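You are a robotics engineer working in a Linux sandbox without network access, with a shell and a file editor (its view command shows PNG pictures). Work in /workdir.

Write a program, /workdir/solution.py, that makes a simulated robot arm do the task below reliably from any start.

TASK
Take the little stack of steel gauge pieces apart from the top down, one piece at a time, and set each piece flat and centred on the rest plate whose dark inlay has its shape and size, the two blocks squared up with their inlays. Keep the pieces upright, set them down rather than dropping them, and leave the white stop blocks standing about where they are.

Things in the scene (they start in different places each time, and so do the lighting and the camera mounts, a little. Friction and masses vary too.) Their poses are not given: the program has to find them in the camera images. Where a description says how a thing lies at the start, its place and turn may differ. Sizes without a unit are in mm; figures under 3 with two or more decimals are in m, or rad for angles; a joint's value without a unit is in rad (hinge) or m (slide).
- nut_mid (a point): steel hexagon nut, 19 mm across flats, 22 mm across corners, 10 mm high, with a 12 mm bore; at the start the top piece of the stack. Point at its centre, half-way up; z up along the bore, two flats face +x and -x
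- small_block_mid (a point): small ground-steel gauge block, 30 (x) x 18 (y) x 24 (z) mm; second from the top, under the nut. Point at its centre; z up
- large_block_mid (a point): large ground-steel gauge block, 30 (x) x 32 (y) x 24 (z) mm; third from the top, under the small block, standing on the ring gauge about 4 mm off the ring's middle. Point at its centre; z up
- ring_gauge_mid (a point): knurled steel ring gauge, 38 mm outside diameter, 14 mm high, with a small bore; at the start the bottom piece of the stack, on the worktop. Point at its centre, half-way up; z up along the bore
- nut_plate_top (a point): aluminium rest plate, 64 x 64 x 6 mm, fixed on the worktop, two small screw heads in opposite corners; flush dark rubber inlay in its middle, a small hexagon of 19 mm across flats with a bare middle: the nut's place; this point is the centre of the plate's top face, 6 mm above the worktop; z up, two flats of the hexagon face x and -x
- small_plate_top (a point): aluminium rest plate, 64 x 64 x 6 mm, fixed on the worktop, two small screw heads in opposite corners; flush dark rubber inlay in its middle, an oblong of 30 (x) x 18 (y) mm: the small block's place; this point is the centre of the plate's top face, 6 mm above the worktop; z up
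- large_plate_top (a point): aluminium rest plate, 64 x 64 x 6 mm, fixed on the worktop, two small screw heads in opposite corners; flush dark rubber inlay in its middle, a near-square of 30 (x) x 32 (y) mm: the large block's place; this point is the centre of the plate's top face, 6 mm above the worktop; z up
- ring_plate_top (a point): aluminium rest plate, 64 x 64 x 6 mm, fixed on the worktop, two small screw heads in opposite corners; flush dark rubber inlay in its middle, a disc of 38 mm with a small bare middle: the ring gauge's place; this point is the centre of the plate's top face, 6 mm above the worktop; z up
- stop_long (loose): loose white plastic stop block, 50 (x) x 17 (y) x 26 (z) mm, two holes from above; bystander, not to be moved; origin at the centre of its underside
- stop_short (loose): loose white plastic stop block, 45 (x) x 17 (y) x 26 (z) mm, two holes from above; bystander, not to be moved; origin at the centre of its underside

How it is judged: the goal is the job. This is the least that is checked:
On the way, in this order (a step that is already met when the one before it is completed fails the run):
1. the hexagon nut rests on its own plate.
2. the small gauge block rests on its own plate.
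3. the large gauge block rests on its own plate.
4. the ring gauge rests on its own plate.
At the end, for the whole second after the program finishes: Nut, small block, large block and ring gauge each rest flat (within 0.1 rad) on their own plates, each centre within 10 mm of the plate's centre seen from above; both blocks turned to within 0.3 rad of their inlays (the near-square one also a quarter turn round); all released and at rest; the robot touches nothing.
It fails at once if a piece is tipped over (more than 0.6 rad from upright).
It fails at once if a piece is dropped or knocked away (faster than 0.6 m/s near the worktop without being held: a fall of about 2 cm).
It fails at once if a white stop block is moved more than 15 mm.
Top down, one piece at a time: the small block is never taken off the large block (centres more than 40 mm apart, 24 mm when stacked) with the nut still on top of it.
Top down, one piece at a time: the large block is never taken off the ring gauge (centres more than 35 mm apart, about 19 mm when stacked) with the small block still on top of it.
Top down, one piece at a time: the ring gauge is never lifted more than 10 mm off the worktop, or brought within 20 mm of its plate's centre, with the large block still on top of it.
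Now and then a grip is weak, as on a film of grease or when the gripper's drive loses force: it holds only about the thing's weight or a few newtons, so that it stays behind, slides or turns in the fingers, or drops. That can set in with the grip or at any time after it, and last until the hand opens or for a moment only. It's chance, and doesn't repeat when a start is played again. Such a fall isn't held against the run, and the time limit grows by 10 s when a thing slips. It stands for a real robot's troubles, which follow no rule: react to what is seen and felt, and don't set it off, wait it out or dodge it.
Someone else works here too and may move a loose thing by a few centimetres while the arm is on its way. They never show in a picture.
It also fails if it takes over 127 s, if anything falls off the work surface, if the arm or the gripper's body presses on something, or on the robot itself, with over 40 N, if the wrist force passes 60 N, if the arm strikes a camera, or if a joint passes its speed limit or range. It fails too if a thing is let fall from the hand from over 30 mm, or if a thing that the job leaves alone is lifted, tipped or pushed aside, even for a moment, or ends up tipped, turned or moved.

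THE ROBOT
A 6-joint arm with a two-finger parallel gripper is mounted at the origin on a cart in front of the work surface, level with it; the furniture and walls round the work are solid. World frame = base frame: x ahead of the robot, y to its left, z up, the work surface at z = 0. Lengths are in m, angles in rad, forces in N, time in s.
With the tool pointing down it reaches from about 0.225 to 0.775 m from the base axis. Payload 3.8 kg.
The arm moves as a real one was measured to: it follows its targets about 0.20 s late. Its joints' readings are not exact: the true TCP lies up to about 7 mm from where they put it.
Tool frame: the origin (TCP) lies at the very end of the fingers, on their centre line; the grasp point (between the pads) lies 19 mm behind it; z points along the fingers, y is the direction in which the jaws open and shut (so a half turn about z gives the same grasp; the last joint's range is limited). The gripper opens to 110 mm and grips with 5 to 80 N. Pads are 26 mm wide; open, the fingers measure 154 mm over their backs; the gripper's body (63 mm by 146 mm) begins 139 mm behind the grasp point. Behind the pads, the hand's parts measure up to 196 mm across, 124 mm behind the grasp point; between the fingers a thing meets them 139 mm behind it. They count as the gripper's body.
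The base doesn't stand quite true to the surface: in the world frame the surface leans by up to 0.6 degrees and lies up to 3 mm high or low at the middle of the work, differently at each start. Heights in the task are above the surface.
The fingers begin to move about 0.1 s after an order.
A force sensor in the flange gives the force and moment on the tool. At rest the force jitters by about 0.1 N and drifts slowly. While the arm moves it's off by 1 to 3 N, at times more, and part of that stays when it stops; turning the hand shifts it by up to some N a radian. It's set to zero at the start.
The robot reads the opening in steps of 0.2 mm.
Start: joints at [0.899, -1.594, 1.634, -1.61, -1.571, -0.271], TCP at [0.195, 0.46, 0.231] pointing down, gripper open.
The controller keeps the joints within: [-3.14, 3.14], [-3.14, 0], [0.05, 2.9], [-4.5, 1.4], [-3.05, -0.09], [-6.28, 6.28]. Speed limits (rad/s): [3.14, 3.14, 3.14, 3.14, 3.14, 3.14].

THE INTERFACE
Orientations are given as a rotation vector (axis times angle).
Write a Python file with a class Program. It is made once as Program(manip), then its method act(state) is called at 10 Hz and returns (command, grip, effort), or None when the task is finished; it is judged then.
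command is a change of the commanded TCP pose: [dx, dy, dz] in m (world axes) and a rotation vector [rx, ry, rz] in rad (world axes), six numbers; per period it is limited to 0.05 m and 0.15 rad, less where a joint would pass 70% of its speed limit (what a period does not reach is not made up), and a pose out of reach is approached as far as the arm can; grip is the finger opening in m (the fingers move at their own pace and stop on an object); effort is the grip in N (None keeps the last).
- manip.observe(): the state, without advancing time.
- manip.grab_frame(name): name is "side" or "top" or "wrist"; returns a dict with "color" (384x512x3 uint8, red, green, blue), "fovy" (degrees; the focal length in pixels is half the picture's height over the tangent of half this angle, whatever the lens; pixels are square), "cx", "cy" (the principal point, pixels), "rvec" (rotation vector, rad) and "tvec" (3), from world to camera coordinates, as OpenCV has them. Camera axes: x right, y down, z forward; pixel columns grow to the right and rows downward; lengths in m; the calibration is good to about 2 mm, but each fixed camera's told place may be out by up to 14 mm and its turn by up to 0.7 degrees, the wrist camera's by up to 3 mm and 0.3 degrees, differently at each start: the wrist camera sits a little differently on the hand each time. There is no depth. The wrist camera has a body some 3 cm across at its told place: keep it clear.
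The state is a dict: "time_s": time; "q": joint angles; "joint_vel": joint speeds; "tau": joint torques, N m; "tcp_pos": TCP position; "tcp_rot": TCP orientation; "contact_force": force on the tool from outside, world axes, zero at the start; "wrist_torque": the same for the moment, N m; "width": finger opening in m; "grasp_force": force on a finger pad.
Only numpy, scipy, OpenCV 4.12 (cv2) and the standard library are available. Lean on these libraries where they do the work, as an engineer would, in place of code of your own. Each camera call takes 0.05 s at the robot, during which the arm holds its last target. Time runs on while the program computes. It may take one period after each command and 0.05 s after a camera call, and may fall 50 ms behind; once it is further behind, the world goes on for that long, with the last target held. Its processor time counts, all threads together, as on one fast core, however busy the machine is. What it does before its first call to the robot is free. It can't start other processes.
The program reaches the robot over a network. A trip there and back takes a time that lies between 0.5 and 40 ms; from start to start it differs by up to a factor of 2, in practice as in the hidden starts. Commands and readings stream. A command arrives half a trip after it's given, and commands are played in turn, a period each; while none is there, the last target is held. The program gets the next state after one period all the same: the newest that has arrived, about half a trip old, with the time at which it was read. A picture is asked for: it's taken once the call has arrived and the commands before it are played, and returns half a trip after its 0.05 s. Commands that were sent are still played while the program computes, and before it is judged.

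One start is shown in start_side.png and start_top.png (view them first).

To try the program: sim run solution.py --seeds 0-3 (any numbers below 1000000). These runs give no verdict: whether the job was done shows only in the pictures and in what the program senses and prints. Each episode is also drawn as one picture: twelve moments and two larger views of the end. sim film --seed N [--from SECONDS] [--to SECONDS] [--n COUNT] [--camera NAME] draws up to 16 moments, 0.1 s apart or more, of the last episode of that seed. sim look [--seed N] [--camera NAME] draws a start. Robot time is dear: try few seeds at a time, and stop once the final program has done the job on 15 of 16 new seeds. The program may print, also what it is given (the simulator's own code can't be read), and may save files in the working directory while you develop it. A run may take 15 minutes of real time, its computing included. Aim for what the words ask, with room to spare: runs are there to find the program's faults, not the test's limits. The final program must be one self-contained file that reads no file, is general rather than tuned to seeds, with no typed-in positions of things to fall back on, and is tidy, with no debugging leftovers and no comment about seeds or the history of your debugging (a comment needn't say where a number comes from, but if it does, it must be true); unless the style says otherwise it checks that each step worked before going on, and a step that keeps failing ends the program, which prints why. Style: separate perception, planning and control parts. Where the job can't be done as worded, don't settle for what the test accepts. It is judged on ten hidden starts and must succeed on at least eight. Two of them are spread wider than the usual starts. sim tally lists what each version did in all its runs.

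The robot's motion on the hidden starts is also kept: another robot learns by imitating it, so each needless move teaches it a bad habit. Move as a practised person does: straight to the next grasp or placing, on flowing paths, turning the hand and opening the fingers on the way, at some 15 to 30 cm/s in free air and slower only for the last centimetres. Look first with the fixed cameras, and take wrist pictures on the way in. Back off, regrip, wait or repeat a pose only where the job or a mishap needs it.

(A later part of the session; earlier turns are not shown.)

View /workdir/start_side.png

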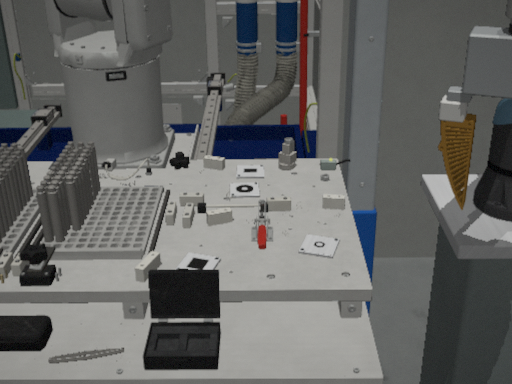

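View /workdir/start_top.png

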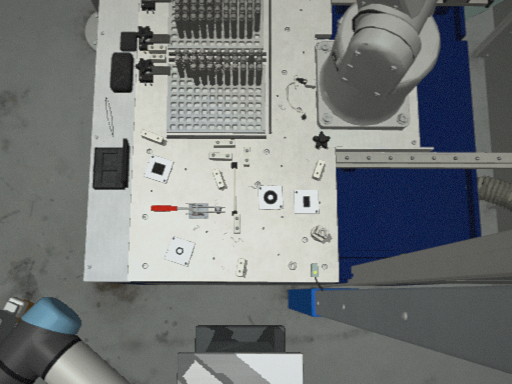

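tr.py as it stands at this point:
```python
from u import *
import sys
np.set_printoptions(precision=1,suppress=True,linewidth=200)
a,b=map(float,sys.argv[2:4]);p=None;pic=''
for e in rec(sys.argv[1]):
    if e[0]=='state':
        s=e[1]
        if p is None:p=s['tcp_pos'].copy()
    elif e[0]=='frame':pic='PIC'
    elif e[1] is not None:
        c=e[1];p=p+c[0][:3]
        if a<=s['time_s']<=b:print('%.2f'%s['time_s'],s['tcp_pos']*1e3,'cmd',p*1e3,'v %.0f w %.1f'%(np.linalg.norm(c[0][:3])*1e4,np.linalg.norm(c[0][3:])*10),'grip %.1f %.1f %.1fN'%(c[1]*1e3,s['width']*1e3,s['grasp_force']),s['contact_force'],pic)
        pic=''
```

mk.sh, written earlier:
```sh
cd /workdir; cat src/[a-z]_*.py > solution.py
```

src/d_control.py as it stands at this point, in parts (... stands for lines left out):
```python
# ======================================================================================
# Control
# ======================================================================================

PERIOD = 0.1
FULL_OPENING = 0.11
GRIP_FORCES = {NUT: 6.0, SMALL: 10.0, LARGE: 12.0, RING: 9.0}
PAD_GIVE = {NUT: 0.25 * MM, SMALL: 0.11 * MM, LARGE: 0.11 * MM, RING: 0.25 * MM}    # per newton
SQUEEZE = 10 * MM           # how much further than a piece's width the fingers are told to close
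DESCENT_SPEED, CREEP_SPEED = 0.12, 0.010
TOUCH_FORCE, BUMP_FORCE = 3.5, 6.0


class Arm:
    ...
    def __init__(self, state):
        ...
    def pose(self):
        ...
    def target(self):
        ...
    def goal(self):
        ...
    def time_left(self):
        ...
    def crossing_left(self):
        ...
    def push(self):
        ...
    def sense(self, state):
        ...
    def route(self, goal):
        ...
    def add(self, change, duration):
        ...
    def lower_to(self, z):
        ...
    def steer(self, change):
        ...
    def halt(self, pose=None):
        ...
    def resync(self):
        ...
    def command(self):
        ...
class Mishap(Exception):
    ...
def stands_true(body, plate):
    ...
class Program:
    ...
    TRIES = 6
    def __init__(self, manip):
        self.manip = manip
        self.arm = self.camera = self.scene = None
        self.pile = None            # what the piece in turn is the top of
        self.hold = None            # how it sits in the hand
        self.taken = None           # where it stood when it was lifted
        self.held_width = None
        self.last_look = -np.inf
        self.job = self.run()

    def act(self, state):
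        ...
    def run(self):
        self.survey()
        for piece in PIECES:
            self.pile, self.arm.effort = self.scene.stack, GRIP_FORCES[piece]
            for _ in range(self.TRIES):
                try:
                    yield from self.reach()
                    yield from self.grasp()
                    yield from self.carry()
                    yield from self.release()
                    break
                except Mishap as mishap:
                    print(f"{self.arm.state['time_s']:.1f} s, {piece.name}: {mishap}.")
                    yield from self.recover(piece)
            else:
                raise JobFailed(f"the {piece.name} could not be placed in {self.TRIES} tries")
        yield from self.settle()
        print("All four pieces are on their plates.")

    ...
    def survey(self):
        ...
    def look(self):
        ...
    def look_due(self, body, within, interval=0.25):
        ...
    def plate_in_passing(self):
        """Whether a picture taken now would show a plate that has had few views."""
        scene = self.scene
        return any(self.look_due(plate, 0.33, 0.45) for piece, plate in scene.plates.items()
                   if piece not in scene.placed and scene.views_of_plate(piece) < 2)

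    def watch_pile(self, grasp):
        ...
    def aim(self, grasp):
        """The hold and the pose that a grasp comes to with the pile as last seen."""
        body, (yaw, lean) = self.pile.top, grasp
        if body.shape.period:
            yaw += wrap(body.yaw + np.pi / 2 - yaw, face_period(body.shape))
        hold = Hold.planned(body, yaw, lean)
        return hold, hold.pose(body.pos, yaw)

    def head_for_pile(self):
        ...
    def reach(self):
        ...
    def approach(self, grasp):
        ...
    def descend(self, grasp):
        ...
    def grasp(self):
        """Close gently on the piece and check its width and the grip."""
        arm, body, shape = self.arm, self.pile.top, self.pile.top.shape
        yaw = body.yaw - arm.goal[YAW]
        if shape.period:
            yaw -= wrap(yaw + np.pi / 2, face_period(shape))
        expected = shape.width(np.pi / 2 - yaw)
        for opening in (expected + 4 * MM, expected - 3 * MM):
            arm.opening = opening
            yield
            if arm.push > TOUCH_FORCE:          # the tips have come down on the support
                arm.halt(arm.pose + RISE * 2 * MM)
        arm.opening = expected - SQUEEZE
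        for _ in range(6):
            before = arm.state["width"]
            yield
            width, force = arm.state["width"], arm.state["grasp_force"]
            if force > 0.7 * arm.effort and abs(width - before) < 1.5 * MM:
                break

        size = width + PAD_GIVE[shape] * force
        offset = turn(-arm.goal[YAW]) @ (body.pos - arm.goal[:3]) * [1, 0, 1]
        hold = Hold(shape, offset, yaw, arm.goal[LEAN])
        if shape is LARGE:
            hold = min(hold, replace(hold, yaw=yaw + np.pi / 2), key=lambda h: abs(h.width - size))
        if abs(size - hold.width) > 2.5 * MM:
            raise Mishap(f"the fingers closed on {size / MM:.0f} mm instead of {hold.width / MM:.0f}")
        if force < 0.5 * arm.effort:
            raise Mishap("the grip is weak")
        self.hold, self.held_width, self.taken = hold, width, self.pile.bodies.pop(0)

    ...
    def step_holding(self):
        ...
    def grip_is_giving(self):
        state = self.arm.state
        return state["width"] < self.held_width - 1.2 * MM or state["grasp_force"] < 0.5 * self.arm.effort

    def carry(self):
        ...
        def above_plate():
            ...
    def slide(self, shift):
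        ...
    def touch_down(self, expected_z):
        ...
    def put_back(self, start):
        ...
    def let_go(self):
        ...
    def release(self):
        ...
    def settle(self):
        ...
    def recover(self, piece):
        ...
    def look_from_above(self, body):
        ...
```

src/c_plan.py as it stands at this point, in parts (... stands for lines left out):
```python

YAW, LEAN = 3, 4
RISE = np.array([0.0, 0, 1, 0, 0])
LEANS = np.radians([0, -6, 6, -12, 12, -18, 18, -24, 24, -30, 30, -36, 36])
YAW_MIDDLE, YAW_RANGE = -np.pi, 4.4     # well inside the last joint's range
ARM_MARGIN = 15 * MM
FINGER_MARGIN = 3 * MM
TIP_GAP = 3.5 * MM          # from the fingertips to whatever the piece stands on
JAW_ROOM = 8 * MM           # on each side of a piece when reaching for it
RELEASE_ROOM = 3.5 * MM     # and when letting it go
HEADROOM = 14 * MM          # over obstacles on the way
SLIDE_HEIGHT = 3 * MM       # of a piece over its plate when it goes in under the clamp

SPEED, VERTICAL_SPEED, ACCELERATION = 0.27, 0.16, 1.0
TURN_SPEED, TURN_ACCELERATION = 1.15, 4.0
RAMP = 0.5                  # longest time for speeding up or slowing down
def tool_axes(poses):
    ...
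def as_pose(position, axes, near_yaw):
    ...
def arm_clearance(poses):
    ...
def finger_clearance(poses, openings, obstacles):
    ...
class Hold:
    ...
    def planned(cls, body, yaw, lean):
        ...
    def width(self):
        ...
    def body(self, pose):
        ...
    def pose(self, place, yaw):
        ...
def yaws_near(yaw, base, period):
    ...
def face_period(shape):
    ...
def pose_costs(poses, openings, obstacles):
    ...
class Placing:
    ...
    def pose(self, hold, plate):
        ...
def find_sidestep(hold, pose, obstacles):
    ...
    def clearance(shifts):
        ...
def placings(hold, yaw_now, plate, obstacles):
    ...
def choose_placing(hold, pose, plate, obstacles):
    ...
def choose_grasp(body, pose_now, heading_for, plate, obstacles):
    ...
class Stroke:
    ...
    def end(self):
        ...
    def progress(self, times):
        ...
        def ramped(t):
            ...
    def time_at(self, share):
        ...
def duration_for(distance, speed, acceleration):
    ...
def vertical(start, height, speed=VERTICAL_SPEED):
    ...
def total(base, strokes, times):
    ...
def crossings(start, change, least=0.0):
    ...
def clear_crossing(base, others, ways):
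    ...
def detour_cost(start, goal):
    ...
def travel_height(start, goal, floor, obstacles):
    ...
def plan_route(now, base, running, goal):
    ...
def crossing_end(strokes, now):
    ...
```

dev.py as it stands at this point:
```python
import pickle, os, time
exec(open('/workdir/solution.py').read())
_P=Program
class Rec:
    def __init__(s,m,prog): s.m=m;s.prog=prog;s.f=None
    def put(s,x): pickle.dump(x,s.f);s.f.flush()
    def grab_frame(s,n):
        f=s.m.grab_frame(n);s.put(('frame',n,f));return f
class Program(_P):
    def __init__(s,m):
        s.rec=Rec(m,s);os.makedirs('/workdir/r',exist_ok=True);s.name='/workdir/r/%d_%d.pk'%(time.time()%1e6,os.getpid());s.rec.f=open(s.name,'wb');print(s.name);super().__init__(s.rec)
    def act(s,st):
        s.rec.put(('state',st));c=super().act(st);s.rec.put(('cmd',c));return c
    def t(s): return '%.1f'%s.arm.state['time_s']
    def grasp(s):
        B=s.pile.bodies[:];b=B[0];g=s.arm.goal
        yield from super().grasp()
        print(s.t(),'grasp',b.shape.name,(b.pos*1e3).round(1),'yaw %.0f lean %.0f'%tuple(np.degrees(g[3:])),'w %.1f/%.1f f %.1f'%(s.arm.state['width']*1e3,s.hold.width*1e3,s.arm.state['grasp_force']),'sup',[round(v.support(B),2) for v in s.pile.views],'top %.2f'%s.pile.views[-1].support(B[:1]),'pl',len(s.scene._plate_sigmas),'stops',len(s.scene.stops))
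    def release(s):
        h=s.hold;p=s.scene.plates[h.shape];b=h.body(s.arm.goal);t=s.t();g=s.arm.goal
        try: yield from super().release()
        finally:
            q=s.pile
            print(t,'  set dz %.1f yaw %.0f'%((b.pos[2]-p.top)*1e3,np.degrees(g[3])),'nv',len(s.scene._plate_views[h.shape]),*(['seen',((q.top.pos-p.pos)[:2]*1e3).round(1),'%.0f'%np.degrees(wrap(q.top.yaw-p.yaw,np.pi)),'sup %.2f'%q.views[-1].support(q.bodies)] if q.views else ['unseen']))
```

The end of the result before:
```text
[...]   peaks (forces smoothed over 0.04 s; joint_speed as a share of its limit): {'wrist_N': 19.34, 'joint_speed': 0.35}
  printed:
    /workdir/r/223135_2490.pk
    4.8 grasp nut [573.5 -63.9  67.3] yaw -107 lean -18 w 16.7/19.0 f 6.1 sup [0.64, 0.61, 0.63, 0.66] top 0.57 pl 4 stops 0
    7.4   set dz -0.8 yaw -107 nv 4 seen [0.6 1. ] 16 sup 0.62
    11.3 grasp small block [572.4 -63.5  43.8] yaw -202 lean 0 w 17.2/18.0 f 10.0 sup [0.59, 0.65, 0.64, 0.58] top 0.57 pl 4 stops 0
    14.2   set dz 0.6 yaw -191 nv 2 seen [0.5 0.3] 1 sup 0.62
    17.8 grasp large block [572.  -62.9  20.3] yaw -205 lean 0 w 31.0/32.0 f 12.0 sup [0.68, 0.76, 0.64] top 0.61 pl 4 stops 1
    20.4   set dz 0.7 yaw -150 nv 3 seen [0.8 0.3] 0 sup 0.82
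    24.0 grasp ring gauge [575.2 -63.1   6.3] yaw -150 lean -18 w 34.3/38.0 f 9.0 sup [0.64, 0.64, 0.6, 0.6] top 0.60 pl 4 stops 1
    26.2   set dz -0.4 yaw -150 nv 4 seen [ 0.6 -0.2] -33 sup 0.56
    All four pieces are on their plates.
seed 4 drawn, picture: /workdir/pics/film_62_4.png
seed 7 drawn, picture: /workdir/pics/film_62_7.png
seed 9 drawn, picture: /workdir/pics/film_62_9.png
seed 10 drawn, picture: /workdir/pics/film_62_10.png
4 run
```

```bash
cd /workdir; python3 tr.py _2492 24.8 27; python3 tr.py _2492 28.4 30; python3 tr.py _2487 18.6 21.6; sim film --seed 4 --from 19 --to 22 --n 12 --camera wrist
```

View /workdir/pics/part_3_4.png

```text
24.86 [642.9 175.3  20.7] cmd [642.8 175.2   6.9] v 14 w 0.0 grip 54.0 53.9 0.0N [-2.4 -3.4 -0.9] 
24.96 [642.8 175.3  14. ] cmd [642.8 175.2   6.9] v 1 w 0.0 grip 54.0 53.9 0.0N [-2.9 -2.9 -0.3] 
25.06 [642.7 175.3  10. ] cmd [642.8 175.2   6.9] v 0 w 0.0 grip 41.9 53.9 0.0N [-2.9 -3.  -1.3] 
25.16 [642.8 175.2   8.1] cmd [642.8 175.2   6.9] v 0 w 0.0 grip 34.9 53.9 0.0N [-2.4 -1.9 -0.7] 
25.26 [642.8 175.2   7.3] cmd [642.8 175.2   6.9] v 0 w 0.0 grip 27.9 43.8 0.0N [-2.9 -2.6 -0.4] 
25.36 [642.8 175.3   7. ] cmd [642.8 175.2   6.9] v 0 w 0.0 grip 27.9 36.1 1.5N [-2.8 -2.9  0.4] 
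25.46 [642.8 175.3   7. ] cmd [642.8 175.2   7.6] v 7 w 0.0 grip 27.9 34.8 9.1N [-3.2 -2.9  1.1] 
25.56 [642.9 175.3   7. ] cmd [642.8 175.2  12.2] v 46 w 0.0 grip 27.9 34.3 7.2N [-2.7 -3.3  0.1] 
25.66 [642.7 175.2   7.3] cmd [642.8 175.2  22.5] v 103 w 0.0 grip 27.9 34.5 6.4N [-2.3 -3.3 -1.2] 
25.76 [642.7 175.2   9.7] cmd [642.8 175.2  37.2] v 148 w 0.0 grip 27.9 34.1 6.5N [-2.9 -3.5 -1. ] 
25.86 [642.7 175.2  15.9] cmd [642.8 175.2  37.2] v 0 w 0.0 grip 27.9 31.0 2.8N [-3.8 -3.5 -0. ] 
25.96 [643.  175.3  25.7] cmd [642.8 175.2  38.5] v 12 w 0.0 grip 27.9 28.4 0.0N [-2.7 -3.   0.2] 
26.06 [643.1 175.3  32.7] cmd [642.8 175.2  45.8] v 73 w 0.0 grip 27.9 27.9 0.0N [-2.5 -3.1  0.2] 
26.16 [642.9 175.3  36.3] cmd [642.8 175.2  59.8] v 140 w 0.0 grip 27.9 27.9 0.0N [-2.7 -3.3 -0.9] 
26.26 [642.7 175.3  41.1] cmd [642.8 175.2  75.1] v 153 w 0.0 grip 27.9 27.9 0.0N [-2.  -2.6 -1.7] 
26.36 [642.8 175.3  50. ] cmd [642.7 175.2  85.1] v 101 w 0.0 grip 110.0 27.9 0.0N [-1.9 -2.8 -0.8] 
26.46 [642.9 175.3  62.3] cmd [642.6 175.1  88.1] v 30 w 0.0 grip 110.0 27.9 0.0N [-1.6 -2.7 -0.6] 
26.56 [643.1 175.3  74.1] cmd [642.6 175.1  88.2] v 1 w 0.0 grip 110.0 53.9 0.0N [-2.8 -3.1  0.1] 
26.66 [643.  175.2  82. ] cmd [642.6 175.1  88.2] v 0 w 0.0 grip 110.0 93.7 0.0N [-2.7 -3.  -0. ] 
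26.76 [642.9 175.2  85.8] cmd [642.6 175.1  88.2] v 0 w 0.0 grip 110.0 108.0 0.0N [-3.1 -2.8 -0.8] 
26.86 [642.8 175.1  87.3] cmd [642.6 175.   86.3] v 19 w 0.0 grip 110.0 109.8 0.0N [-2.8 -2.5 -1. ] PIC
28.42 [642.4 174.9  12.6] cmd [642.4 174.8   6.7] v 0 w 0.0 grip 54.0 53.9 0.0N [-2.2 -3.2 -0.1] 
28.52 [642.3 174.8   9.1] cmd [642.4 174.8   6.7] v 0 w 0.0 grip 41.9 53.9 0.0N [-2.4 -3.1 -0.7] 
28.62 [642.4 174.8   7.6] cmd [642.4 174.8   6.7] v 0 w 0.0 grip 34.9 53.9 0.0N [-2.5 -2.4 -1.2] 
28.72 [642.4 174.8   7. ] cmd [642.4 174.8   6.7] v 0 w 0.0 grip 27.9 43.8 0.0N [-2.6 -2.8 -1. ] 
28.82 [642.4 174.9   6.8] cmd [642.4 174.8   6.7] v 0 w 0.0 grip 27.9 36.1 1.6N [-2.8 -3.3 -0.5] 
28.92 [642.4 174.9   6.8] cmd [642.4 174.8   6.7] v 0 w 0.0 grip 27.9 34.1 9.1N [-2.9 -3.1  0.4] 
29.02 [642.4 174.9   6.8] cmd [642.4 174.8   7.4] v 7 w 0.0 grip 27.9 34.1 9.1N [-3.4 -3.1  0.7] 
29.12 [642.4 174.9   6.8] cmd [642.4 174.8  12. ] v 46 w 0.0 grip 27.9 34.1 9.1N [-3.2 -3.4 -0.3] 
29.22 [642.3 174.8   7.1] cmd [642.4 174.8  22.2] v 102 w 0.0 grip 27.9 34.1 9.0N [-2.8 -3.1 -2.7] 
29.32 [642.2 174.8   9.4] cmd [642.4 174.8  37. ] v 147 w 0.0 grip 27.9 34.1 9.0N [-3.1 -3.1 -3.5] 
29.42 [642.2 174.9  15.5] cmd [642.4 174.8  52.6] v 156 w 0.0 grip 27.9 34.1 9.0N [-2.2 -2.6 -2.9] 
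29.52 [642.3 174.8  25.9] cmd [641.5 174.9  65.1] v 125 w 0.0 grip 27.9 34.1 9.0N [-2.8 -3.2 -2.9] 
29.62 [642.4 174.9  39.2] cmd [635.8 175.5  72.1] v 90 w 0.0 grip 27.9 34.1 9.0N [-1.6 -4.5 -1.7] 
29.72 [642.  175.   52.4] cmd [622.4 176.8  74.1] v 136 w 0.0 grip 27.9 34.1 9.0N [-3.6 -4.2 -0.9] 
29.82 [639.  175.2  62.9] cmd [601.2 178.9  74.2] v 213 w 0.0 grip 27.9 34.1 9.0N [-2.3 -3.7 -1.1] 
29.92 [630.9 176.   69.3] cmd [575.2 181.4  74.2] v 261 w 0.0 grip 27.9 34.1 9.0N [-1.9 -2.7  0.1] 
18.63 [554.3 171.9  84.7] cmd [552.8 214.3  85. ] v 113 w 0.7 grip 22.0 30.6 12.0N [2.6 6.7 1.9] 
18.73 [553.6 187.7  84.7] cmd [552.6 219.9  82.3] v 62 w 0.3 grip 22.0 30.6 12.0N [3.5 5.9 1.6] PIC
18.88 [552.9 206.   84.5] cmd [552.5 221.3  75.9] v 65 w 0.1 grip 22.0 30.6 12.0N [2.5 5.  1.9] 
18.98 [552.8 213.4  83.4] cmd [552.5 221.3  66.1] v 99 w 0.0 grip 22.0 30.6 12.0N [3.6 6.  1.7] 
19.08 [552.7 217.8  79.7] cmd [552.6 221.3  54.3] v 117 w 0.0 grip 22.0 30.6 12.0N [3.8 6.2 1.4] PIC
19.23 [552.6 220.4  70.4] cmd [552.6 221.2  43.1] v 112 w 0.0 grip 22.0 30.6 12.0N [3.2 7.5 1.7] 
19.33 [552.7 221.   62.6] cmd [552.7 221.2  34.5] v 86 w 0.0 grip 22.0 30.6 12.0N [3.6 5.7 2.3] 
19.43 [552.8 221.2  52.8] cmd [552.7 221.2  29.6] v 49 w 0.0 grip 22.0 30.6 12.0N [3.4 6.9 0.9] 
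19.53 [552.8 221.2  43.3] cmd [552.7 221.2  28. ] v 16 w 0.0 grip 22.0 30.6 12.0N [3.2 6.8 1. ] 
19.63 [552.7 221.2  36. ] cmd [552.1 221.2  27.9] v 7 w 0.0 grip 22.0 30.6 12.0N [3.6 6.2 1.5] 
19.73 [552.7 221.2  31.5] cmd [548.3 221.2  27.9] v 38 w 0.0 grip 22.0 30.6 12.0N [3.1 6.4 0.9] 
19.83 [552.3 221.2  29.2] cmd [541.7 221.2  27.9] v 66 w 0.0 grip 22.0 30.6 12.0N [3.4 6.5 1.8] 
19.93 [550.3 221.2  28.3] cmd [535.7 221.2  27.9] v 60 w 0.0 grip 22.0 30.6 12.0N [3.9 7.6 1.7] 
20.03 [546.3 221.2  28. ] cmd [533.  221.2  27.9] v 27 w 0.0 grip 22.0 30.6 12.0N [4.7 6.4 0.8] 
20.13 [541.1 221.2  27.9] cmd [532.7 221.2  26.9] v 10 w 0.0 grip 22.0 30.6 12.0N [3.7 7.3 0.9] 
20.23 [536.8 221.2  27.8] cmd [532.7 221.2  25.9] v 10 w 0.0 grip 22.0 30.6 12.0N [3.8 7.2 1.9] 
20.33 [534.5 221.2  27.4] cmd [532.7 221.2  24.9] v 10 w 0.0 grip 22.0 30.6 12.0N [3.9 6.7 1.6] 
20.43 [533.5 221.2  26.7] cmd [532.7 221.2  23.9] v 10 w 0.0 grip 22.0 30.6 12.0N [4.3 7.3 1. ] 
20.53 [533.  221.2  25.7] cmd [532.7 221.2  22.9] v 10 w 0.0 grip 22.0 30.6 12.0N [4.1 6.6 1.4] 
20.63 [532.8 221.2  24.7] cmd [532.7 221.2  21.9] v 10 w 0.0 grip 22.0 30.6 12.0N [3.4 6.7 2.4] 
20.73 [532.8 221.2  24.2] cmd [532.7 221.2  24.6] v 27 w 0.0 grip 22.0 30.6 12.0N [ 4.1  6.  12.6] 
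20.83 [532.8 221.2  23.9] cmd [532.7 221.2  24.6] v 0 w 0.0 grip 39.0 30.6 12.0N [ 4.1  5.5 18.3] 
20.93 [532.8 221.2  24.3] cmd [532.7 221.2  24.6] v 0 w 0.0 grip 39.0 30.6 12.0N [ 2.9  6.2 10.4] 
21.03 [532.8 221.2  24.2] cmd [533.5 221.1  25.7] v 14 w 0.0 grip 39.0 37.8 0.0N [2.8 7.1 2.5] 
21.13 [532.8 221.2  24.4] cmd [538.3 220.3  32.4] v 82 w 0.0 grip 39.0 38.9 0.0N [2.3 7.2 2.8] 
21.23 [533.2 221.1  25.3] cmd [547.9 218.9  45.6] v 164 w 0.0 grip 39.0 38.9 0.0N [2.6 6.7 2.1] 
21.33 [535.7 220.8  28.8] cmd [559.1 217.1  61.3] v 194 w 0.0 grip 39.0 38.9 0.0N [2.1 6.9 0.7] 
21.43 [541.7 219.9  36.9] cmd [567.6 215.8  75.3] v 164 w 0.0 grip 39.0 38.9 0.0N [2.9 6.5 2.3] PIC
21.58 [553.9 218.1  53.5] cmd [571.2 215.1  82.3] v 79 w 0.0 grip 39.0 38.9 0.0N [1.8 7.3 3. ] 
picture: /workdir/pics/part_3_4.png
```

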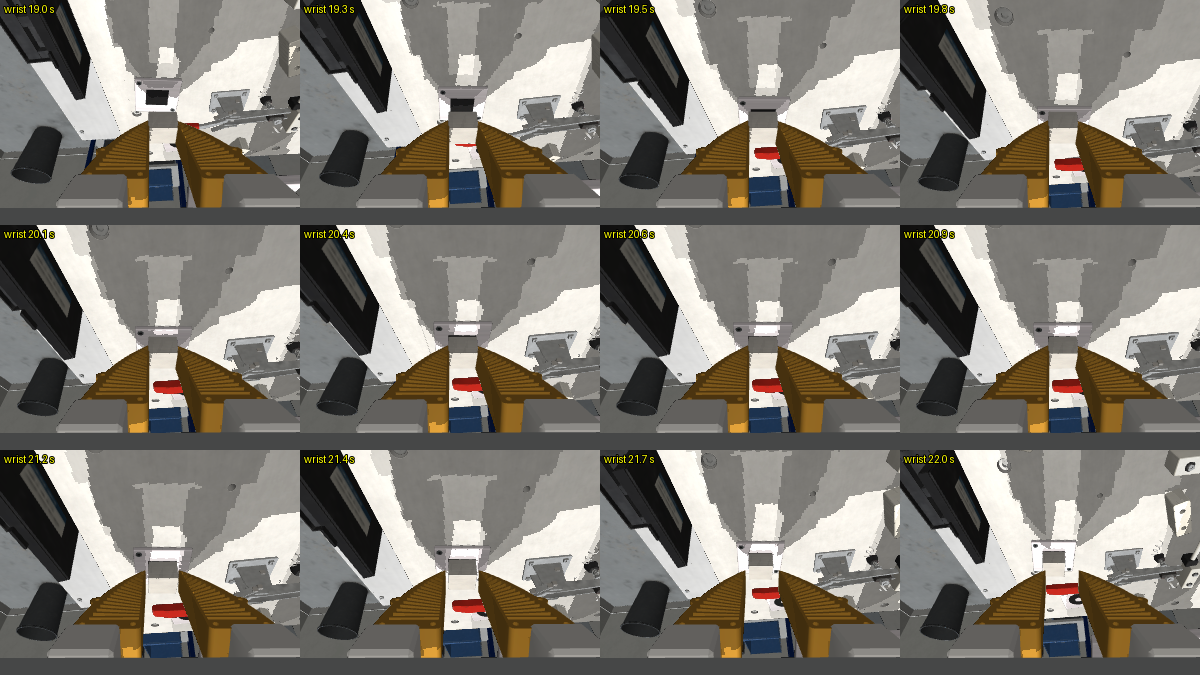

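```bash
cd /workdir; python3 - <<'E'
p='src/d_control.py';s=open(p).read()
def rep(a,b):
    global s
    assert a in s,a
    s=s.replace(a,b)
rep("PAD_GIVE = {NUT: 0.25 * MM, SMALL: 0.11 * MM, LARGE: 0.11 * MM, RING: 0.25 * MM}    # per newton","PAD_GIVE = {NUT: 2.3 * MM, SMALL: 1.0 * MM, LARGE: 1.1 * MM, RING: 3.4 * MM}    # at those forces")
rep("size = width + PAD_GIVE[shape] * force","size = width + PAD_GIVE[shape]")
rep('''        if abs(size - hold.width) > 2.5 * MM:
            raise Mishap(f"the fingers closed on {size / MM:.0f} mm instead of {hold.width / MM:.0f}")
        if force < 0.5 * arm.effort:
            raise Mishap("the grip is weak")
''','''        if size > hold.width - 2 * MM and force < 0.5 * arm.effort:
            raise Mishap("the grip is weak")
        if not -2 * MM < size - hold.width < (0.9 if shape is NUT else 2) * MM:
            # Too wide, the tips have caught the piece below; too narrow, only an upper edge.
            self.height_trim += 1.5 * MM * np.sign(size - hold.width)
            raise Mishap(f"the fingers closed on {size / MM:.0f} mm instead of {hold.width / MM:.0f}")
''')
rep("return hold, hold.pose(body.pos, yaw)","return hold, hold.pose(body.pos + UP * self.height_trim, yaw)")
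rep("        self.held_width = None\n","        self.held_width = self.height_trim = 0.0\n")
rep("self.pile, self.arm.effort = self.scene.stack, GRIP_FORCES[piece]","self.pile, self.arm.effort, self.height_trim = self.scene.stack, GRIP_FORCES[piece], 0.0")
rep('state["grasp_force"] < 0.5 * self.arm.effort','state["grasp_force"] < 0.75 * self.arm.effort')
rep("self.look_due(plate, 0.33, 0.45)","self.look_due(plate, 0.42, 0.45)")
open(p,'w').write(s)
p='src/c_plan.py';s=open(p).read()
rep("TIP_GAP = 3.5 * MM","TIP_GAP = 4 * MM  ")
open(p,'w').write(s)
p='dev.py';s=open(p).read()
rep("        yield from super().grasp()\n","        if b.shape is NUT: print('   z plane %.1f+-%.1f free %.1f'%(*np.array(s.scene.ground(b.pos))*1e3,fit_edges(B,s.pile.views,.01)[0][-1].pos[2]*1e3))\n        yield from super().grasp()\n")
open(p,'w').write(s)
E
sh mk.sh; sim run dev.py --seeds 12-23 | grep -v drawn
```

```text
seed 12: ran (31.48 s, 0.4 s of it while the program computed)
  peaks (forces smoothed over 0.04 s; joint_speed as a share of its limit): {'wrist_N': 22.36, 'joint_speed': 0.31}
  printed:
    /workdir/r/223252_2628.pk
       z plane 2.4+-2.2 free 5.1
    4.0 grasp nut [607.6 183.1  65.5] yaw -151 lean -24 w 16.7/19.0 f 6.0 sup [0.35, 0.63, 0.63] top 0.56 pl 1 stops 0
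    7.7   set dz -2.6 yaw -136 nv 2 seen [1.3 1.3] 40 sup 0.68
    11.8 grasp small block [609.4 184.5  42.2] yaw -39 lean -18 w 28.8/30.0 f 10.0 sup [0.73, 0.73, 0.67] top 0.62 pl 4 stops 0
    15.2   set dz -1.6 yaw -87 nv 3 seen [0.1 1.2] -1 sup 0.82
    19.2 grasp large block [607.5 185.1  18.7] yaw -132 lean -12 w 30.8/32.0 f 12.0 sup [0.51, 0.73, 0.74] top 0.64 pl 4 stops 0
    22.0   set dz -1.3 yaw -183 nv 3 seen [ 0.7 -0.2] 0 sup 0.91
    25.8 grasp ring gauge [606.5 182.3   4.4] yaw -183 lean 0 w 35.0/37.9 f 9.0 sup [0.54, 0.63, 0.65, 0.68] top 0.68 pl 4 stops 0
    28.8   set dz -0.7 yaw -183 nv 5 seen [ 0.3 -0.1] 1 sup 0.76
    All four pieces are on their plates.
seed 13: ran (34.96 s, 0.52 s of it while the program computed)
  peaks (forces smoothed over 0.04 s; joint_speed as a share of its limit): {'wrist_N': 13.45, 'joint_speed': 0.55}
  printed:
    /workdir/r/223252_2630.pk
       z plane 5.6+-1.4 free 5.7
    3.5 grasp nut [438.  112.6  67.6] yaw -150 lean -12 w 16.5/19.0 f 6.0 sup [0.69, 0.6, 0.59] top 0.56 pl 2 stops 0
    6.1 s, nut: the grip gave way, so it was put back.
       z plane 5.9+-1.2 free 2.3
    9.0 grasp nut [439.2 111.1  67.7] yaw -150 lean -12 w 14.7/19.0 f 6.0 sup [0.62, 0.63, 0.62] top 0.48 pl 2 stops 0
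    11.8   set dz -0.3 yaw -150 nv 5 seen [0.8 0.3] 31 sup 0.41
    14.8 grasp small block [439.8 110.6  43.1] yaw -149 lean -24 w 28.4/30.0 f 10.0 sup [0.61, 0.71, 0.5] top 0.55 pl 4 stops 0
    18.0   set dz 0.4 yaw -68 nv 5 seen [-0.2  0. ] 1 sup 0.80
    21.7 grasp large block [439.4 111.1  19.3] yaw -141 lean -6 w 28.8/30.0 f 12.0 sup [0.55, 0.78, 0.69] top 0.65 pl 4 stops 0
    24.6   set dz -0.2 yaw -96 nv 3 seen [0.  0.7] 1 sup 0.86
    28.6 grasp ring gauge [436.2 115.5   5.3] yaw -96 lean 0 w 33.9/37.9 f 9.0 sup [0.55, 0.49, 0.51, 0.54] top 0.54 pl 4 stops 0
    32.3   set dz 0.3 yaw -96 nv 4 seen [-0.   0.3] 1 sup 0.60
    All four pieces are on their plates.
seed 14: ran (28.59 s, 0.37 s of it while the program computed)
  peaks (forces smoothed over 0.04 s; joint_speed as a share of its limit): {'wrist_N': 10.75, 'joint_speed': 0.49}
  printed:
    /workdir/r/223252_2631.pk
       z plane 3.8+-1.3 free 4.5
    4.6 grasp nut [533.8 -66.6  65.9] yaw -138 lean 0 w 16.7/19.0 f 6.0 sup [0.57, 0.6, 0.58] top 0.57 pl 2 stops 0
    7.8   set dz -0.6 yaw -138 nv 5 seen [0.5 0.2] -3 sup 0.60
    12.0 grasp small block [535.8 -66.5  43.5] yaw -148 lean 0 w 28.6/30.0 f 10.0 sup [0.64, 0.6, 0.56] top 0.59 pl 4 stops 0
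    14.9   set dz 0.6 yaw -120 nv 4 seen [-0.1  0.4] 0 sup 0.81
    19.0 grasp large block [535.9 -64.5  19.5] yaw -49 lean -24 w 30.6/32.0 f 12.0 sup [0.5, 0.6, 0.56] top 0.49 pl 4 stops 0
    21.2   set dz 0.4 yaw -90 nv 4 seen [ 0.2 -0.1] 89 sup 0.49
    24.0 grasp ring gauge [539.3 -68.8   5.5] yaw -90 lean -12 w 34.5/38.0 f 9.1 sup [0.55, 0.69, 0.63] top 0.63 pl 4 stops 0
    25.9   set dz -0.1 yaw -90 nv 4 seen [0.3 0.4] 8 sup 0.69
    All four pieces are on their plates.
seed 15: ran (31.08 s, 0.36 s of it while the program computed)
  peaks (forces smoothed over 0.04 s; joint_speed as a share of its limit): {'wrist_N': 11.17, 'joint_speed': 0.64}
  printed:
    /workdir/r/223252_2632.pk
       z plane 3.8+-2.7 free 1.5
    4.0 grasp nut [648.1 147.5  65.4] yaw -177 lean 0 w 16.7/19.0 f 6.0 sup [0.55, 0.46, 0.41] top 0.34 pl 1 stops 0
    7.0   set dz -3.4 yaw -177 nv 2 seen [-1.7 -0.1] 43 sup 0.62
    10.8 grasp small block [646.2 151.6  42.1] yaw -169 lean 6 w 28.6/30.0 f 10.0 sup [0.34, 0.3, 0.72, 0.75] top 0.76 pl 1 stops 0
    14.1   set dz -0.5 yaw -247 nv 4 seen [ 0.4 -0.1] 0 sup 0.76
    18.1 grasp large block [646.4 152.2  18.6] yaw -173 lean -36 w 28.6/30.0 f 12.0 sup [0.54, 0.52, 0.7, 0.69] top 0.68 pl 3 stops 0
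    21.6   set dz -1.0 yaw -63 nv 5 seen [-0.   1.5] -1 sup 0.63
    25.4 grasp ring gauge [649.3 149.9   3.7] yaw -63 lean -12 w 34.3/38.0 f 9.0 sup [0.3, 0.4, 0.59] top 0.59 pl 4 stops 0
    28.4   set dz -1.5 yaw -63 nv 4 seen [ 0.7 -0.4] -38 sup 0.54
    All four pieces are on their plates.
seed 16: ran (29.93 s, 0.36 s of it while the program computed)
  peaks (forces smoothed over 0.04 s; joint_speed as a share of its limit): {'wrist_N': 11.61, 'joint_speed': 0.42}
  printed:
    /workdir/r/223287_2664.pk
       z plane 5.3+-2.2 free 5.8
    4.2 grasp nut [597.4 169.1  67.6] yaw -166 lean 0 w 16.9/19.0 f 6.0 sup [0.49, 0.55, 0.58, 0.64] top 0.55 pl 1 stops 0
    7.1   set dz -2.4 yaw -166 nv 3 seen [1.1 0.2] 19 sup 0.60
    10.3 grasp small block [598.7 169.3  43.6] yaw -123 lean -12 w 28.8/30.0 f 10.0 sup [0.5, 0.67, 0.61] top 0.64 pl 1 stops 0
    13.5   set dz -2.5 yaw -77 nv 2 seen [-0.   1.2] 1 sup 0.68
    17.1 grasp large block [600.3 170.   20.9] yaw -37 lean -18 w 30.8/32.0 f 12.0 sup [0.64, 0.69, 0.54] top 0.47 pl 3 stops 0
    20.6   set dz -1.5 yaw -147 nv 1 seen [1.4 0.8] 0 sup 0.74
    24.6 grasp ring gauge [601.9 167.4   7.1] yaw -147 lean 0 w 34.5/38.0 f 9.1 sup [0.6, 0.56, 0.6, 0.64] top 0.64 pl 4 stops 0
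    27.3   set dz -0.6 yaw -147 nv 4 seen [0.7 0.1] 10 sup 0.63
    All four pieces are on their plates.
seed 17: ran (31.05 s, 0.37 s of it while the program computed)
  peaks (forces smoothed over 0.04 s; joint_speed as a share of its limit): {'wrist_N': 13.28, 'joint_speed': 0.31}
  printed:
    /workdir/r/223295_2672.pk
       z plane 4.5+-2.6 free 6.5
    4.1 grasp nut [647.  158.5  67.1] yaw -209 lean 0 w 16.9/19.0 f 6.0 sup [0.22, 0.5, 0.52] top 0.45 pl 1 stops 0
    7.3   set dz -2.5 yaw -209 nv 4 seen [ 0.6 -0.5] -9 sup 0.59
    10.7 grasp small block [648.4 158.2  43. ] yaw -263 lean 12 w 28.8/30.0 f 10.0 sup [0.42, 0.42, 0.52] top 0.56 pl 1 stops 0
    14.4   set dz -2.4 yaw -263 nv 3 seen [ 0.6 -0. ] 0 sup 0.75
    18.5 grasp large block [649.3 160.3  19. ] yaw -269 lean 0 w 29.0/30.0 f 12.0 sup [0.63, 0.68, 0.75] top 0.70 pl 3 stops 0
    21.3   set dz -2.5 yaw -302 nv 3 seen [ 0.4 -0.7] -0 sup 0.88
    25.1 grasp ring gauge [645.3 160.7   5.7] yaw -302 lean 6 w 34.8/38.0 f 9.0 sup [0.6, 0.67, 0.62, 0.63] top 0.63 pl 4 stops 0
    28.4   set dz -2.4 yaw -302 nv 4 seen [ 0.  -0.3] 25 sup 0.68
    All four pieces are on their plates.
seed 18: ran (23.13 s, 0.36 s of it while the program computed)
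  peaks (forces smoothed over 0.04 s; joint_speed as a share of its limit): {'wrist_N': 14.4, 'joint_speed': 0.45}
  printed:
    /workdir/r/223299_2680.pk
       z plane 4.7+-1.5 free 2.5
    4.7 grasp nut [ 435.1 -222.2   66.3] yaw -146 lean -36 w 16.5/19.0 f 6.0 sup [0.49, 0.54, 0.4] top 0.34 pl 2 stops 0
    9.0   set dz -0.5 yaw -56 nv 4 seen [-0.4  1.3] 25 sup 0.64
    13.5 grasp small block [ 434.4 -221.9   40.7] yaw -122 lean -36 w 16.9/18.0 f 10.0 sup [0.37, 0.54, 0.45] top 0.34 pl 4 stops 0
    16.3   set dz -2.6 yaw -164 nv 5 seen [3.6 1.1] 2 sup 0.44
    19.7 grasp large block [ 435.1 -219.5   17.9] yaw -126 lean -30 w 30.8/32.0 f 12.0 sup [0.4, 0.55, 0.51] top 0.41 pl 4 stops 0
    Stopping: nothing is felt under the large block.
seed 19: ran (28.09 s, 0.37 s of it while the program computed)
  peaks (forces smoothed over 0.04 s; joint_speed as a share of its limit): {'wrist_N': 12.76, 'joint_speed': 0.3}
  printed:
    /workdir/r/223309_2688.pk
       z plane 0.0+-5.2 free -2.2
    3.4 grasp nut [417.9  84.6  61.1] yaw -172 lean 0 w 16.9/19.0 f 6.5 sup [0.38, 0.43] top 0.49 pl 0 stops 0
    7.0   set dz -7.6 yaw -172 nv 2 seen [0.4 0.1] 35 sup 0.62
    10.5 grasp small block [416.5  88.6  44. ] yaw -108 lean -30 w 28.4/30.0 f 10.0 sup [0.54, 0.49, 0.48] top 0.48 pl 2 stops 0
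    13.5   set dz 2.0 yaw -95 nv 3 seen [0.2 0.4] 1 sup 0.66
    17.1 grasp large block [418.8  90.9  20.3] yaw -107 lean -18 w 28.6/30.0 f 12.0 sup [0.3, 0.62, 0.72] top 0.65 pl 4 stops 0
    19.7   set dz 2.1 yaw -82 nv 3 seen [ 0.7 -2.3] 0 sup 0.65
    23.4 grasp ring gauge [421.9  89.6   6. ] yaw -82 lean -6 w 34.1/38.0 f 9.0 sup [0.2, 0.45, 0.71] top 0.71 pl 4 stops 0
    25.4   set dz 1.9 yaw -82 nv 4 seen [ 0.5 -0.8] -32 sup 0.48
    All four pieces are on their plates.
seed 20: ran (33.06 s, 0.42 s of it while the program computed)
  peaks (forces smoothed over 0.04 s; joint_speed as a share of its limit): {'wrist_N': 14.41, 'joint_speed': 0.42}
  printed:
    /workdir/r/223327_2697.pk
       z plane 1.5+-2.7 free 4.7
    4.3 grasp nut [646.3 201.1  65. ] yaw -249 lean 12 w 16.9/19.0 f 6.0 sup [0.38, 0.45, 0.45, 0.54, 0.47] top 0.37 pl 1 stops 0
    8.1   set dz -2.4 yaw -249 nv 0 seen [-0.2  0.2] -26 sup 0.51
    12.8 grasp small block [647.2 201.2  42.3] yaw -225 lean 0 w 17.2/18.0 f 10.0 sup [0.63, 0.61, 0.61] top 0.54 pl 3 stops 0
    15.9   set dz -2.3 yaw -196 nv 3 seen [ 1.4 -0.2] 1 sup 0.66
    20.1 grasp large block [647.6 201.7  18.6] yaw -218 lean -18 w 30.8/32.0 f 12.0 sup [0.6, 0.62, 0.61] top 0.57 pl 3 stops 0
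    23.2   set dz -1.4 yaw -159 nv 3 seen [0.7 0.5] -0 sup 0.72
    27.4 grasp ring gauge [645.7 204.    4.6] yaw -159 lean 0 w 34.8/38.0 f 9.5 sup [0.47, 0.69, 0.69, 0.68] top 0.68 pl 3 stops 0
    30.4   set dz -0.6 yaw -159 nv 2 seen [0.4 0.2] 28 sup 0.67
    All four pieces are on their plates.
seed 21: ran (28.46 s, 0.38 s of it while the program computed)
  peaks (forces smoothed over 0.04 s; joint_speed as a share of its limit): {'wrist_N': 18.59, 'joint_speed': 0.36}
  printed:
    /workdir/r/223339_2712.pk
       z plane 7.8+-1.5 free 6.1
    4.7 grasp nut [631.3 -99.1  69.7] yaw -149 lean -24 w 16.3/19.0 f 6.0 sup [0.62, 0.59] top 0.65 pl 4 stops 0
    7.2   set dz 0.4 yaw -149 nv 3 seen [0.5 0.1] 80 sup 0.53
    10.3 grasp small block [629.9 -99.3  45.7] yaw -121 lean 0 w 17.2/18.0 f 10.0 sup [0.71, 0.61, 0.55] top 0.49 pl 4 stops 0
    13.4   set dz 2.1 yaw -168 nv 5 seen [0.3 0.1] 1 sup 0.59
    17.4 grasp large block [ 629.8 -100.4   21.2] yaw -117 lean -12 w 30.8/32.0 f 12.0 sup [0.53, 0.63, 0.61] top 0.61 pl 4 stops 1
    19.7   set dz -0.3 yaw -166 nv 3 seen [0.7 0.3] 1 sup 0.76
    22.9 grasp ring gauge [ 626.6 -104.     7.2] yaw -166 lean 0 w 35.0/38.0 f 9.0 sup [0.43, 0.46, 0.64, 0.61] top 0.61 pl 4 stops 0
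    25.8   set dz 0.8 yaw -166 nv 4 seen [ 0.1 -0.1] 9 sup 0.63
    All four pieces are on their plates.
seed 22: ran (30.18 s, 0.36 s of it while the program computed)
  peaks (forces smoothed over 0.04 s; joint_speed as a share of its limit): {'wrist_N': 13.33, 'joint_speed': 0.35}
  printed:
    /workdir/r/223351_2724.pk
       z plane 3.0+-1.9 free 3.4
    4.1 grasp nut [643.7 179.5  65.1] yaw -141 lean -24 w 16.5/19.0 f 6.0 sup [0.57, 0.64, 0.66] top 0.52 pl 2 stops 0
    7.9   set dz -1.3 yaw -141 nv 2 seen [1.1 1.2] -8 sup 0.63
    11.9 grasp small block [643.8 179.9  41.2] yaw -175 lean 0 w 17.2/18.0 f 10.0 sup [0.74, 0.58, 0.6] top 0.51 pl 4 stops 0
    14.6   set dz -0.5 yaw -211 nv 4 seen [0.6 0. ] 1 sup 0.56
    17.9 grasp large block [643.2 179.6  17.4] yaw -176 lean -6 w 30.8/32.0 f 12.0 sup [0.46, 0.68, 0.7] top 0.64 pl 4 stops 0
    20.6   set dz 0.4 yaw -159 nv 3 seen [0.1 0.3] 0 sup 0.88
    24.6 grasp ring gauge [640.  179.2   3.1] yaw -159 lean -12 w 34.3/38.0 f 9.0 sup [0.65, 0.65, 0.58, 0.69] top 0.69 pl 4 stops 0
    27.5   set dz 0.7 yaw -159 nv 3 seen [0.4 0.3] -31 sup 0.54
    All four pieces are on their plates.
seed 23: ran (30.57 s, 0.44 s of it while the program computed)
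  peaks (forces smoothed over 0.04 s; joint_speed as a share of its limit): {'wrist_N': 17.08, 'joint_speed': 0.32}
  printed:
    /workdir/r/223354_2732.pk
       z plane 7.4+-1.8 free 9.2
    5.3 grasp nut [ 603.1 -164.2   69.7] yaw -110 lean -24 w 16.7/19.0 f 6.0 sup [0.44, 0.56, 0.5] top 0.46 pl 3 stops 0
    8.2   set dz 1.7 yaw -110 nv 0 seen [ 0.2 -1. ] 84 sup 0.54
    11.6 grasp small block [ 604.8 -162.7   45.8] yaw -123 lean -12 w 28.8/30.0 f 10.0 sup [0.43, 0.53, 0.51] top 0.45 pl 3 stops 0
    14.9   set dz -0.6 yaw -101 nv 5 seen [-0.1  0.9] 0 sup 0.76
    19.2 grasp large block [ 605.5 -164.1   21.7] yaw -129 lean -18 w 28.8/30.0 f 12.0 sup [0.56, 0.5, 0.49] top 0.51 pl 3 stops 0
    21.5   set dz -1.3 yaw -98 nv 4 seen [-0.   0.7] 0 sup 0.70
    24.9 grasp ring gauge [ 610.4 -165.6    7.6] yaw -98 lean -6 w 35.0/37.9 f 9.0 sup [0.3, 0.61, 0.6, 0.64] top 0.64 pl 3 stops 0
    27.9   set dz -0.7 yaw -98 nv 3 seen [-0.   0.5] -32 sup 0.63
    All four pieces are on their plates.
12 run
```

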